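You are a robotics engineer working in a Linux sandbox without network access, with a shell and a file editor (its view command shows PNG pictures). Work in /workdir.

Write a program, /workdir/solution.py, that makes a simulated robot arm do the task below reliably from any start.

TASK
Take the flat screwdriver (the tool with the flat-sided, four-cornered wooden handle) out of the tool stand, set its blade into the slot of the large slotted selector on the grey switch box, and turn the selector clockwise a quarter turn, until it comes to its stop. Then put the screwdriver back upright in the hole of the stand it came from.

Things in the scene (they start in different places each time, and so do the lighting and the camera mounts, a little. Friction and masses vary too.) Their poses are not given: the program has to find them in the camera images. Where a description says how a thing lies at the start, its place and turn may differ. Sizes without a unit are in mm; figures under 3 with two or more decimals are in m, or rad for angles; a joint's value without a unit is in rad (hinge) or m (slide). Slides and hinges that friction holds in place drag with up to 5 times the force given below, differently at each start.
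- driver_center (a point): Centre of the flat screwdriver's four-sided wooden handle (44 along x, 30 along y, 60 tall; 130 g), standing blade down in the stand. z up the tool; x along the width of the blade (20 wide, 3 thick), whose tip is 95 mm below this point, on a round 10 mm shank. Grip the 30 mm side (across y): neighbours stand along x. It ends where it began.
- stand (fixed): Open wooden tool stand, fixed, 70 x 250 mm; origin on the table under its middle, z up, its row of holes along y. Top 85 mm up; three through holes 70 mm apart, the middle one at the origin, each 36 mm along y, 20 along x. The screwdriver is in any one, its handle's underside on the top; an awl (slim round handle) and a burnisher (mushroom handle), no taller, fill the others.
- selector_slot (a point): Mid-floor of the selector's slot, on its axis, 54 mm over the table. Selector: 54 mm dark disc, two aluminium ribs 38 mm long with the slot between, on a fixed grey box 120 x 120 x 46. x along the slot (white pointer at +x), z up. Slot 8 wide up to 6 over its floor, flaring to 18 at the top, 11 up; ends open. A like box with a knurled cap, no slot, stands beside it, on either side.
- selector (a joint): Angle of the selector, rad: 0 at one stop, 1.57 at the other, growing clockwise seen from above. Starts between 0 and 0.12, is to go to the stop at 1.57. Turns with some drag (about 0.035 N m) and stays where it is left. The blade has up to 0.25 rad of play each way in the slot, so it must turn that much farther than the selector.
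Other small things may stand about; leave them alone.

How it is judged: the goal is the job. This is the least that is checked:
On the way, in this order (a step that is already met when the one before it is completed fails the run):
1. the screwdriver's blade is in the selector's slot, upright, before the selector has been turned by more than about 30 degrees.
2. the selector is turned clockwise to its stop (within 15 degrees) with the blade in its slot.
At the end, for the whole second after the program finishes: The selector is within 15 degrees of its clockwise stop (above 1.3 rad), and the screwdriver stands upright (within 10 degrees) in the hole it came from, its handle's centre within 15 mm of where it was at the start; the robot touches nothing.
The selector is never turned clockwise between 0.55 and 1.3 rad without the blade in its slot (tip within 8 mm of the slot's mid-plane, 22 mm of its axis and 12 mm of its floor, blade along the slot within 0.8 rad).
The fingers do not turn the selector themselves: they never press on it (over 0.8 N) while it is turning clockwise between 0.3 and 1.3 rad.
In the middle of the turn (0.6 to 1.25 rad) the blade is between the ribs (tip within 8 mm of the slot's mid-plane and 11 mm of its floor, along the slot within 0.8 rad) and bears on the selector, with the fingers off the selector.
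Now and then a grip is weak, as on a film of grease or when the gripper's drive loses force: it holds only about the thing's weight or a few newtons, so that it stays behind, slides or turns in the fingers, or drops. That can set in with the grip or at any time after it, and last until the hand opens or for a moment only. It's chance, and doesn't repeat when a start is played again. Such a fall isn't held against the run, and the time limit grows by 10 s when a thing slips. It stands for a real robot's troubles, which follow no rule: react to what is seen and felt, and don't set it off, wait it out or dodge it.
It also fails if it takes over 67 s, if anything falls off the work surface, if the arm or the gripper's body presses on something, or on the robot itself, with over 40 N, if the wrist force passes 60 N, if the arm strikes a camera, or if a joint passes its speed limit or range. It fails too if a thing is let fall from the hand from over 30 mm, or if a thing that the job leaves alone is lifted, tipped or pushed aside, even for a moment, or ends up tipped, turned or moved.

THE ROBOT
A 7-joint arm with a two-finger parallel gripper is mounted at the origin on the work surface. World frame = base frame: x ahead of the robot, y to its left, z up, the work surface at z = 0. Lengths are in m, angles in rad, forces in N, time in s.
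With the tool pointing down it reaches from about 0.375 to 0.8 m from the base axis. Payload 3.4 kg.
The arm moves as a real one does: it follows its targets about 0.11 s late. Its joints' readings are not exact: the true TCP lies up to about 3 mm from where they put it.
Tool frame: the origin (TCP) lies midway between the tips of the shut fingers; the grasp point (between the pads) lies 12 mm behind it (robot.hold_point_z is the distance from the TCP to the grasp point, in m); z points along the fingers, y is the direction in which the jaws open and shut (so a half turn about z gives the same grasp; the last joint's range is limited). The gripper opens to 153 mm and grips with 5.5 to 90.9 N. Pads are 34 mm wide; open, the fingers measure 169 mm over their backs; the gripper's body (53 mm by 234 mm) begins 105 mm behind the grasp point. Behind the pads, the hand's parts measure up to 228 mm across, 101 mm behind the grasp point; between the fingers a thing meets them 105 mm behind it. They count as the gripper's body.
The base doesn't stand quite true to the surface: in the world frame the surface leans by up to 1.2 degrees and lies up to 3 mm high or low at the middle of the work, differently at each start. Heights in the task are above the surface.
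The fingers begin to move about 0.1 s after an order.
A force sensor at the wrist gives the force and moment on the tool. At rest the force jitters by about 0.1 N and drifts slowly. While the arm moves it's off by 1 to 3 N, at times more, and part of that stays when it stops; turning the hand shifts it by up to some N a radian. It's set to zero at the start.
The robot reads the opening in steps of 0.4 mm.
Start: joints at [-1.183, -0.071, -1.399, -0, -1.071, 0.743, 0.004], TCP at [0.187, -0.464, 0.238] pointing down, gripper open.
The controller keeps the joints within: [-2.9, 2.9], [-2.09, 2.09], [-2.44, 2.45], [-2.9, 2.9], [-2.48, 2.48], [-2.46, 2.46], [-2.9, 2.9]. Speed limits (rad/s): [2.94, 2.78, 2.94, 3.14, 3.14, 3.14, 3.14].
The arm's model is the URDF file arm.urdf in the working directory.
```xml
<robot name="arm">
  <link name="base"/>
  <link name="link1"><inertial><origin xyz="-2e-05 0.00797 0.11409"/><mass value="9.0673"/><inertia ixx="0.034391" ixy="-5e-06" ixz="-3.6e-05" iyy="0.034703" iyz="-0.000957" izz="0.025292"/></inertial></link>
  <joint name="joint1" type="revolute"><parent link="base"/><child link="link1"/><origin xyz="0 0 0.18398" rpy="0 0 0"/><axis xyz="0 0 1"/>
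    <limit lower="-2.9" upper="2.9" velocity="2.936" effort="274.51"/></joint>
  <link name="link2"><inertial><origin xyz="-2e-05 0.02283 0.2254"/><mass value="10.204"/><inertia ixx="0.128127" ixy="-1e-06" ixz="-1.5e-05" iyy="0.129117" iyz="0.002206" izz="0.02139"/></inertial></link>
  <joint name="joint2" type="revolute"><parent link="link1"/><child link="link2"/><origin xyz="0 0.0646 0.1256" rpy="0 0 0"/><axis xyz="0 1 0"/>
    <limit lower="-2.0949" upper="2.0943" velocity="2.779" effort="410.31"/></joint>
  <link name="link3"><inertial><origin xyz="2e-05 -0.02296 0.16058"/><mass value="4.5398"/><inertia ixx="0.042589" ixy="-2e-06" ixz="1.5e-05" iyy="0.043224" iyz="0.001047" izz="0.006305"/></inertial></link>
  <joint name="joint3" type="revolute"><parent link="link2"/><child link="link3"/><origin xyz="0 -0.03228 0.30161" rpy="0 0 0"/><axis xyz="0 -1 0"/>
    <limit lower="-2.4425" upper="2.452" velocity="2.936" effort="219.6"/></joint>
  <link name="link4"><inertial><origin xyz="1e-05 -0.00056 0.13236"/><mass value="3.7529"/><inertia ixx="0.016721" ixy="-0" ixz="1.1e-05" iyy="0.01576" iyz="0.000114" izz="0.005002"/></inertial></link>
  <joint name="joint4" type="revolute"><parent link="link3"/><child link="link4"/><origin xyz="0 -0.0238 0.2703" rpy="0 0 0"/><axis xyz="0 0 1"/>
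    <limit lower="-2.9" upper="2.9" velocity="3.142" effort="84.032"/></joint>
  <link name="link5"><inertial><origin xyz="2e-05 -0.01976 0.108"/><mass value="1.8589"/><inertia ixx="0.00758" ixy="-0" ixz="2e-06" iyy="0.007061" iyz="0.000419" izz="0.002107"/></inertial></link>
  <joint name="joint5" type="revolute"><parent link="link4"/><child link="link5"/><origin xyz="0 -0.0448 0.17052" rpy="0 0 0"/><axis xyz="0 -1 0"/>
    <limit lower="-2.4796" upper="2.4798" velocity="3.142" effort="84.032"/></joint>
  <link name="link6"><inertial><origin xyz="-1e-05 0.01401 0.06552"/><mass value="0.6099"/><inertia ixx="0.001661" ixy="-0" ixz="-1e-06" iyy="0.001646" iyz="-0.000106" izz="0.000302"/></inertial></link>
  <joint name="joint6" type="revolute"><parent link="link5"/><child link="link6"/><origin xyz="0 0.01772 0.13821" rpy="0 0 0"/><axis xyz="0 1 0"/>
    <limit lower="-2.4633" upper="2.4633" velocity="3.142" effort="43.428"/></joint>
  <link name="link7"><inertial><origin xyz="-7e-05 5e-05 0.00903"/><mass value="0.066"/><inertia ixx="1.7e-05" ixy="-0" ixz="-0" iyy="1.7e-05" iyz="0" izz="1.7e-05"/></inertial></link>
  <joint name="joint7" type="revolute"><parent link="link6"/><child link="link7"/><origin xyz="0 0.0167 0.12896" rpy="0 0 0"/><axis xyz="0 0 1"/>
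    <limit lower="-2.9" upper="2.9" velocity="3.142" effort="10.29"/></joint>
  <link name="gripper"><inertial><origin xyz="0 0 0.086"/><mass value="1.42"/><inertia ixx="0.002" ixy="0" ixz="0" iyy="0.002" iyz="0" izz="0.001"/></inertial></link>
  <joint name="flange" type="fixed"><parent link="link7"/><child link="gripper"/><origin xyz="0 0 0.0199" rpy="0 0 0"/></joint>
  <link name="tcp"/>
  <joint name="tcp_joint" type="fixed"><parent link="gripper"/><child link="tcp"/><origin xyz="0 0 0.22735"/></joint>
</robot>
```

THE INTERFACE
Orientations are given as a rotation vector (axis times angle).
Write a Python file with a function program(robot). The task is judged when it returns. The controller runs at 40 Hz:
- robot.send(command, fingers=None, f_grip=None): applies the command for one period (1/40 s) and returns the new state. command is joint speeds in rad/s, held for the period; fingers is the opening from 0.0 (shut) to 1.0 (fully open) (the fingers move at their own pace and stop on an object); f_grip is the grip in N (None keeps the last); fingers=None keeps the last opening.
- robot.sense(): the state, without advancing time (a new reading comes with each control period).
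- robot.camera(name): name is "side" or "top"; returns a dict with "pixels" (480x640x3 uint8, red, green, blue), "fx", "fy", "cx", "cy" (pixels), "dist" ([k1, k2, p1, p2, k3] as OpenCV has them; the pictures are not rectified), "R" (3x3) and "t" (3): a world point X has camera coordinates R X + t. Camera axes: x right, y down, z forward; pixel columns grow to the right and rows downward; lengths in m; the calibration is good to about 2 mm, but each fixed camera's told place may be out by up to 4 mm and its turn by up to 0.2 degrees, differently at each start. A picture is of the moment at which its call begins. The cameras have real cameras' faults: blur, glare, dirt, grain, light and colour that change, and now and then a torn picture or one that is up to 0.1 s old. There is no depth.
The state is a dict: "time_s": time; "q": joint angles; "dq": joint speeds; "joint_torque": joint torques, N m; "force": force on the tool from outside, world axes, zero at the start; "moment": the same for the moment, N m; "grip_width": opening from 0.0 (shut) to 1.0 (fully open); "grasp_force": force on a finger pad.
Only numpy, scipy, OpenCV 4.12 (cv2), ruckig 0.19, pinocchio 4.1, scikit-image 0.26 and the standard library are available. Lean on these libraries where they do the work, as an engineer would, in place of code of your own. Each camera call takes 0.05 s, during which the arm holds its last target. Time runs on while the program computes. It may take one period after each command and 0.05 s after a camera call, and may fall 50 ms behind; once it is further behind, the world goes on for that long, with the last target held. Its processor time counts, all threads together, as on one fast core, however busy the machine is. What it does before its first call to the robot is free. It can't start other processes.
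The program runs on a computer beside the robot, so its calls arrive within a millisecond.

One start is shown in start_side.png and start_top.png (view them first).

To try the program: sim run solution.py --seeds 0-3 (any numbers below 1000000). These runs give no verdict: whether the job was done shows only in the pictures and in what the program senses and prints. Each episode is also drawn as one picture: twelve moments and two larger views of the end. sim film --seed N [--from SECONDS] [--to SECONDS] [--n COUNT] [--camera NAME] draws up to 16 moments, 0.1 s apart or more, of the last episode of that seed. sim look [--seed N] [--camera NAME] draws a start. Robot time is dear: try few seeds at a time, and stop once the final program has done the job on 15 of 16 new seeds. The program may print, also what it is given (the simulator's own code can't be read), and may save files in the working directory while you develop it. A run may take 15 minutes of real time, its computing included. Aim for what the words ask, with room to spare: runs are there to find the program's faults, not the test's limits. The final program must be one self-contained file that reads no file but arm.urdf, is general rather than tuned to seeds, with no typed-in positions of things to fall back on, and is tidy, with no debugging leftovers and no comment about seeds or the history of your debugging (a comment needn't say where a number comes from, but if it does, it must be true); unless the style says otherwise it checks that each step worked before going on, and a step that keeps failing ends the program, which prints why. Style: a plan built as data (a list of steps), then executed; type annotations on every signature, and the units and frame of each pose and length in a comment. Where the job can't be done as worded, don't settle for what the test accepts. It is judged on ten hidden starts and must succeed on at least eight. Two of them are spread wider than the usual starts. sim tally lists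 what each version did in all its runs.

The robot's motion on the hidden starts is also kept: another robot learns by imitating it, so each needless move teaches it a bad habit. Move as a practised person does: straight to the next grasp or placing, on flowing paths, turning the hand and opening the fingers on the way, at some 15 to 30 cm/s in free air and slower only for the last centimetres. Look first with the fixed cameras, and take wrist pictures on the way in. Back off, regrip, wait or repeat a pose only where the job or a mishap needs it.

View /workdir/start_side.png

View /workdir/start_top.png

```bash
cd /workdir; ls -la; sim --help; nproc; python -V; cat arm.urdf | head -5
```

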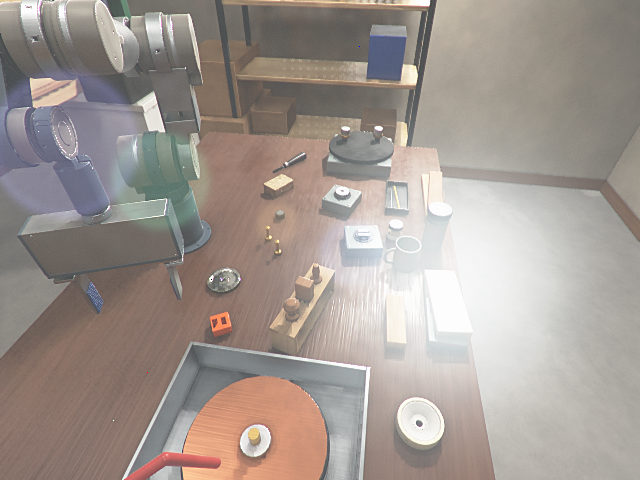

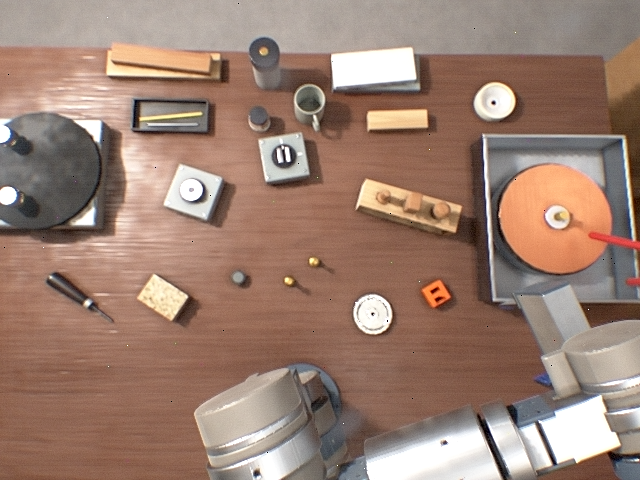

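```text
total 944
drwxr-xr-x  3 agent agent   4096 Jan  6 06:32 .
drwxr-xr-x 23 root  root    4096 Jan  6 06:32 ..
-rw-r--r--  1 agent agent   3488 Jan  1  1970 arm.urdf
drwxr-xr-x  2 agent agent   4096 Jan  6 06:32 pics
-rw-r--r--  1 agent agent 438788 Jan  1  1970 start_side.png
-rw-r--r--  1 agent agent 505077 Jan  1  1970 start_top.png
usage: sim [-h] {run,look,film,tally} ...

positional arguments:
  {run,look,film,tally}

options:
  -h, --help            show this help message and exit
4
Python 3.13.15
<robot name="arm">
  <link name="base"/>
  <link name="link1"><inertial><origin xyz="-2e-05 0.00797 0.11409"/><mass value="9.0673"/><inertia ixx="0.034391" ixy="-5e-06" ixz="-3.6e-05" iyy="0.034703" iyz="-0.000957" izz="0.025292"/></inertial></link>
  <joint name="joint1" type="revolute"><parent link="base"/><child link="link1"/><origin xyz="0 0 0.18398" rpy="0 0 0"/><axis xyz="0 0 1"/>
    <limit lower="-2.9" upper="2.9" velocity="2.936" effort="274.51"/></joint>
```

```bash
cd /workdir; for c in run look film tally; do sim $c --help; done; ls pics; sim tally; sim look --seed 1; ls pics
```

```text
usage: sim run [-h] [--seeds SEEDS] [--film] program

positional arguments:
  program

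options:
  -h, --help     show this help message and exit
  --seeds SEEDS
  --film
usage: sim look [-h] [--seed SEED] [--camera CAMERA]

options:
  -h, --help       show this help message and exit
  --seed SEED
  --camera CAMERA
usage: sim film [-h] [--seed SEED] [--from START] [--to STOP] [--n N]
                [--camera CAMERA]

options:
  -h, --help       show this help message and exit
  --seed SEED
  --from START
  --to STOP
  --n N
  --camera CAMERA
usage: sim tally [-h] [program]

positional arguments:
  program

options:
  -h, --help  show this help message and exit
no runs yet
picture: /workdir/pics/look_1.png
look_1.png
```

View /workdir/pics/look_1.png

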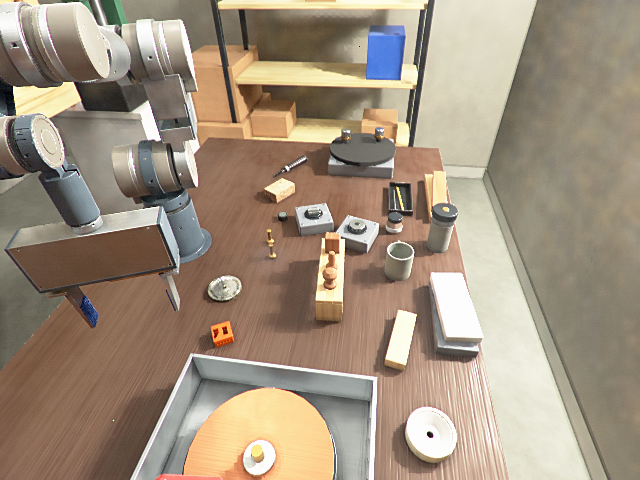

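```bash
cd /workdir; mkdir -p data dev; cat > dev/capture.py <<'E'
import pickle, time, os, numpy as np
def program(robot):
    s=robot.sense()
    d={'state':s,'top':[],'side':[]}
    for i in range(4):
        for n in ('top','side'):
            d[n].append(robot.camera(n))
    n=len([f for f in os.listdir('/workdir/data') if f.startswith('cap')])
    name='/workdir/data/cap_%d.pkl'%time.time_ns()
    pickle.dump(d,open(name,'wb'))
    print(name, [a for a in dir(robot) if not a.startswith('_')], robot.hold_point_z)
    print(s)
    for n in ('top','side'):
        c=d[n][0]; print({k:np.round(v,4).tolist() for k,v in c.items() if k!='pixels'}, -np.array(c['R']).T@c['t'])
E
time sim run dev/capture.py --seeds 0-3; ls data pics
```

```text
seed 0: ran (1.7 s)
  peaks (forces smoothed over 0.04 s; joint_speed as a share of its limit): {'wrist_N': 0.02, 'joint_speed': 0.0}
  printed:
    /workdir/data/cap_1799217187656355353.pkl ['IKError', 'camera', 'hold_point_z', 'send', 'sense'] 0.0115
    {'time_s': 0.0, 'q': array([-1.18331044e+00, -7.04926423e-02, -1.39949907e+00,  8.71910341e-05,
           -1.07124105e+00,  7.42757246e-01,  3.72468032e-03]), 'dq': array([-3.92065043e-03, -1.66603174e-03, -2.46193469e-03, -1.59351603e-05,
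            7.15190632e-04,  5.38279885e-03,  3.86274134e-04]), 'joint_torque': array([-2.38025104e-01, -3.65720691e+01,  4.12076601e+01, -1.83024885e+00,
            3.32172614e+00, -1.30099818e-02,  1.38585607e-02]), 'force': array([0., 0., 0.]), 'moment': array([-0.00147392, -0.00095338, -0.002217  ]), 'grasp_force': 0.0, 'grip_width': 0.9993198168737738}
    {'fx': 487.3, 'fy': 487.3, 'cx': 311.8, 'cy': 209.8, 'dist': [0.16, -0.22, 0.0, 0.0, 0.0], 'R': [[-0.0059, -0.9999, -0.0094], [-0.9848, 0.0074, -0.1736], [0.1736, 0.0082, -0.9848]], 't': [-0.017, 0.504, 1.2236]} [ 0.28383465 -0.03077611  1.29225233]
    {'fx': 366.18, 'fy': 366.23, 'cx': 321.49, 'cy': 235.12, 'dist': [-0.033, 0.0374, 0.0003, -0.0001, -0.013], 'R': [[0.9857, 0.1681, 0.0098], [0.112, -0.6111, -0.7836], [-0.1257, 0.7735, -0.6212]], 't': [-0.4883, 0.0082, 1.2735]} [ 0.64053203 -0.89800308  0.80230574]
seed 1: ran (1.7 s)
  peaks (forces smoothed over 0.04 s; joint_speed as a share of its limit): {'wrist_N': 0.04, 'joint_speed': 0.0}
  printed:
    /workdir/data/cap_1799217186733255538.pkl ['IKError', 'camera', 'hold_point_z', 'send', 'sense'] 0.0115
    {'time_s': 0.0, 'q': array([-1.18330457e+00, -7.04741780e-02, -1.39861407e+00,  5.98376030e-05,
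           -1.07123814e+00,  7.42795690e-01,  3.69321236e-03]), 'dq': array([-0.00322068, -0.00018306,  0.00396711,  0.00314277,  0.00243238,
            0.00328347,  0.00192203]), 'joint_torque': array([ 5.39355586e-01, -3.68779540e+01,  4.32378167e+01, -1.60107338e+00,
            3.30671331e+00,  7.40355404e-03,  1.36570784e-02]), 'force': array([0., 0., 0.]), 'moment': array([ 0.00218776, -0.0050055 ,  0.00148093]), 'grasp_force': 0.0, 'grip_width': 0.9993198168737738}
    {'fx': 487.3, 'fy': 487.3, 'cx': 311.8, 'cy': 209.8, 'dist': [0.16, -0.22, 0.0, 0.0, 0.0], 'R': [[-0.02, -0.9998, -0.0019], [-0.986, 0.02, -0.1653], [0.1653, -0.0014, -0.9862]], 't': [0.0031, 0.5036, 1.2496]} [ 0.29012599 -0.00513196  1.31565501]
    {'fx': 366.18, 'fy': 366.23, 'cx': 321.49, 'cy': 235.12, 'dist': [-0.033, 0.0374, 0.0003, -0.0001, -0.013], 'R': [[0.9885, 0.1465, -0.0382], [0.0644, -0.6353, -0.7696], [-0.137, 0.7583, -0.6374]], 't': [-0.4866, 0.0355, 1.2758]} [ 0.65339733 -0.87357727  0.82190733]
seed 2: ran (1.7 s)
  peaks (forces smoothed over 0.04 s; joint_speed as a share of its limit): {'wrist_N': 0.03, 'joint_speed': 0.0}
  printed:
    /workdir/data/cap_1799217187264188906.pkl ['IKError', 'camera', 'hold_point_z', 'send', 'sense'] 0.0115
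    {'time_s': 0.0, 'q': array([-1.18327072e+00, -7.04768711e-02, -1.39860377e+00,  8.84694941e-05,
           -1.07125633e+00,  7.42813247e-01,  3.70404735e-03]), 'dq': array([ 0.00230248,  0.00130307,  0.00252641, -0.00291279,  0.00165586,
            0.00086935,  0.00077853]), 'joint_torque': array([-4.18460342e-01, -3.65080776e+01,  4.32030754e+01, -1.88008761e+00,
            3.34225358e+00, -1.94549349e-02, -2.44859360e-03]), 'force': array([0., 0., 0.]), 'moment': array([ 0.00055098,  0.0028745 , -0.00156556]), 'grasp_force': 0.0, 'grip_width': 0.9993198168737738}
    {'fx': 487.3, 'fy': 487.3, 'cx': 311.8, 'cy': 209.8, 'dist': [0.16, -0.22, 0.0, 0.0, 0.0], 'R': [[0.0147, -0.9998, 0.0128], [-0.9835, -0.0167, -0.1801], [0.1803, -0.01, -0.9836]], 't': [-0.0278, 0.5054, 1.2433]} [ 0.27340517 -0.00690528  1.31419844]
    {'fx': 366.18, 'fy': 366.23, 'cx': 321.49, 'cy': 235.12, 'dist': [-0.033, 0.0374, 0.0003, -0.0001, -0.013], 'R': [[0.9871, 0.1596, 0.0161], [0.1159, -0.6407, -0.759], [-0.1108, 0.751, -0.6509]], 't': [-0.4968, -0.0071, 1.2757]} [ 0.6325391  -0.88342098  0.8329695 ]
seed 3: ran (1.7 s)
  peaks (forces smoothed over 0.04 s; joint_speed as a share of its limit): {'wrist_N': 0.02, 'joint_speed': 0.0}
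  printed:
    /workdir/data/cap_1799217187098671826.pkl ['IKError', 'camera', 'hold_point_z', 'send', 'sense'] 0.0115
    {'time_s': 0.0, 'q': array([-1.18328169e+00, -7.04730280e-02, -1.39861977e+00,  9.40947977e-05,
           -1.07121657e+00,  7.42782173e-01,  3.70892381e-03]), 'dq': array([ 8.73742163e-05,  1.93280047e-03, -3.85704565e-04, -2.01176576e-03,
           -5.26263992e-04, -2.30659474e-03, -2.59400341e-04]), 'joint_torque': array([-7.28678985e-01, -3.73308730e+01,  4.32371871e+01, -2.03085324e+00,
            3.24604736e+00,  4.00008776e-02,  1.66931423e-02]), 'force': array([0., 0., 0.]), 'moment': array([-0.00145605, -0.00202417, -0.00309531]), 'grasp_force': 0.0, 'grip_width': 0.9993198168737738}
    {'fx': 487.3, 'fy': 487.3, 'cx': 311.8, 'cy': 209.8, 'dist': [0.16, -0.22, 0.0, 0.0, 0.0], 'R': [[0.0233, -0.9997, -0.0123], [-0.9854, -0.0209, -0.1692], [0.1689, 0.0161, -0.9855]], 't': [-0.0032, 0.4827, 1.2466]} [ 0.26521976 -0.01314603  1.31019   ]
    {'fx': 366.18, 'fy': 366.23, 'cx': 321.49, 'cy': 235.12, 'dist': [-0.033, 0.0374, 0.0003, -0.0001, -0.013], 'R': [[0.9859, 0.1651, 0.0273], [0.1256, -0.6225, -0.7725], [-0.1105, 0.765, -0.6345]], 't': [-0.4734, 0.0029, 1.244]} [ 0.60382931 -0.87172325  0.80443285]
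4 run
data:
cap_1799217186733255538.pkl
cap_1799217187098671826.pkl
cap_1799217187264188906.pkl
cap_1799217187656355353.pkl

pics:
look_1.png

real	0m8.649s
user	0m0.028s
sys	0m0.008s
```

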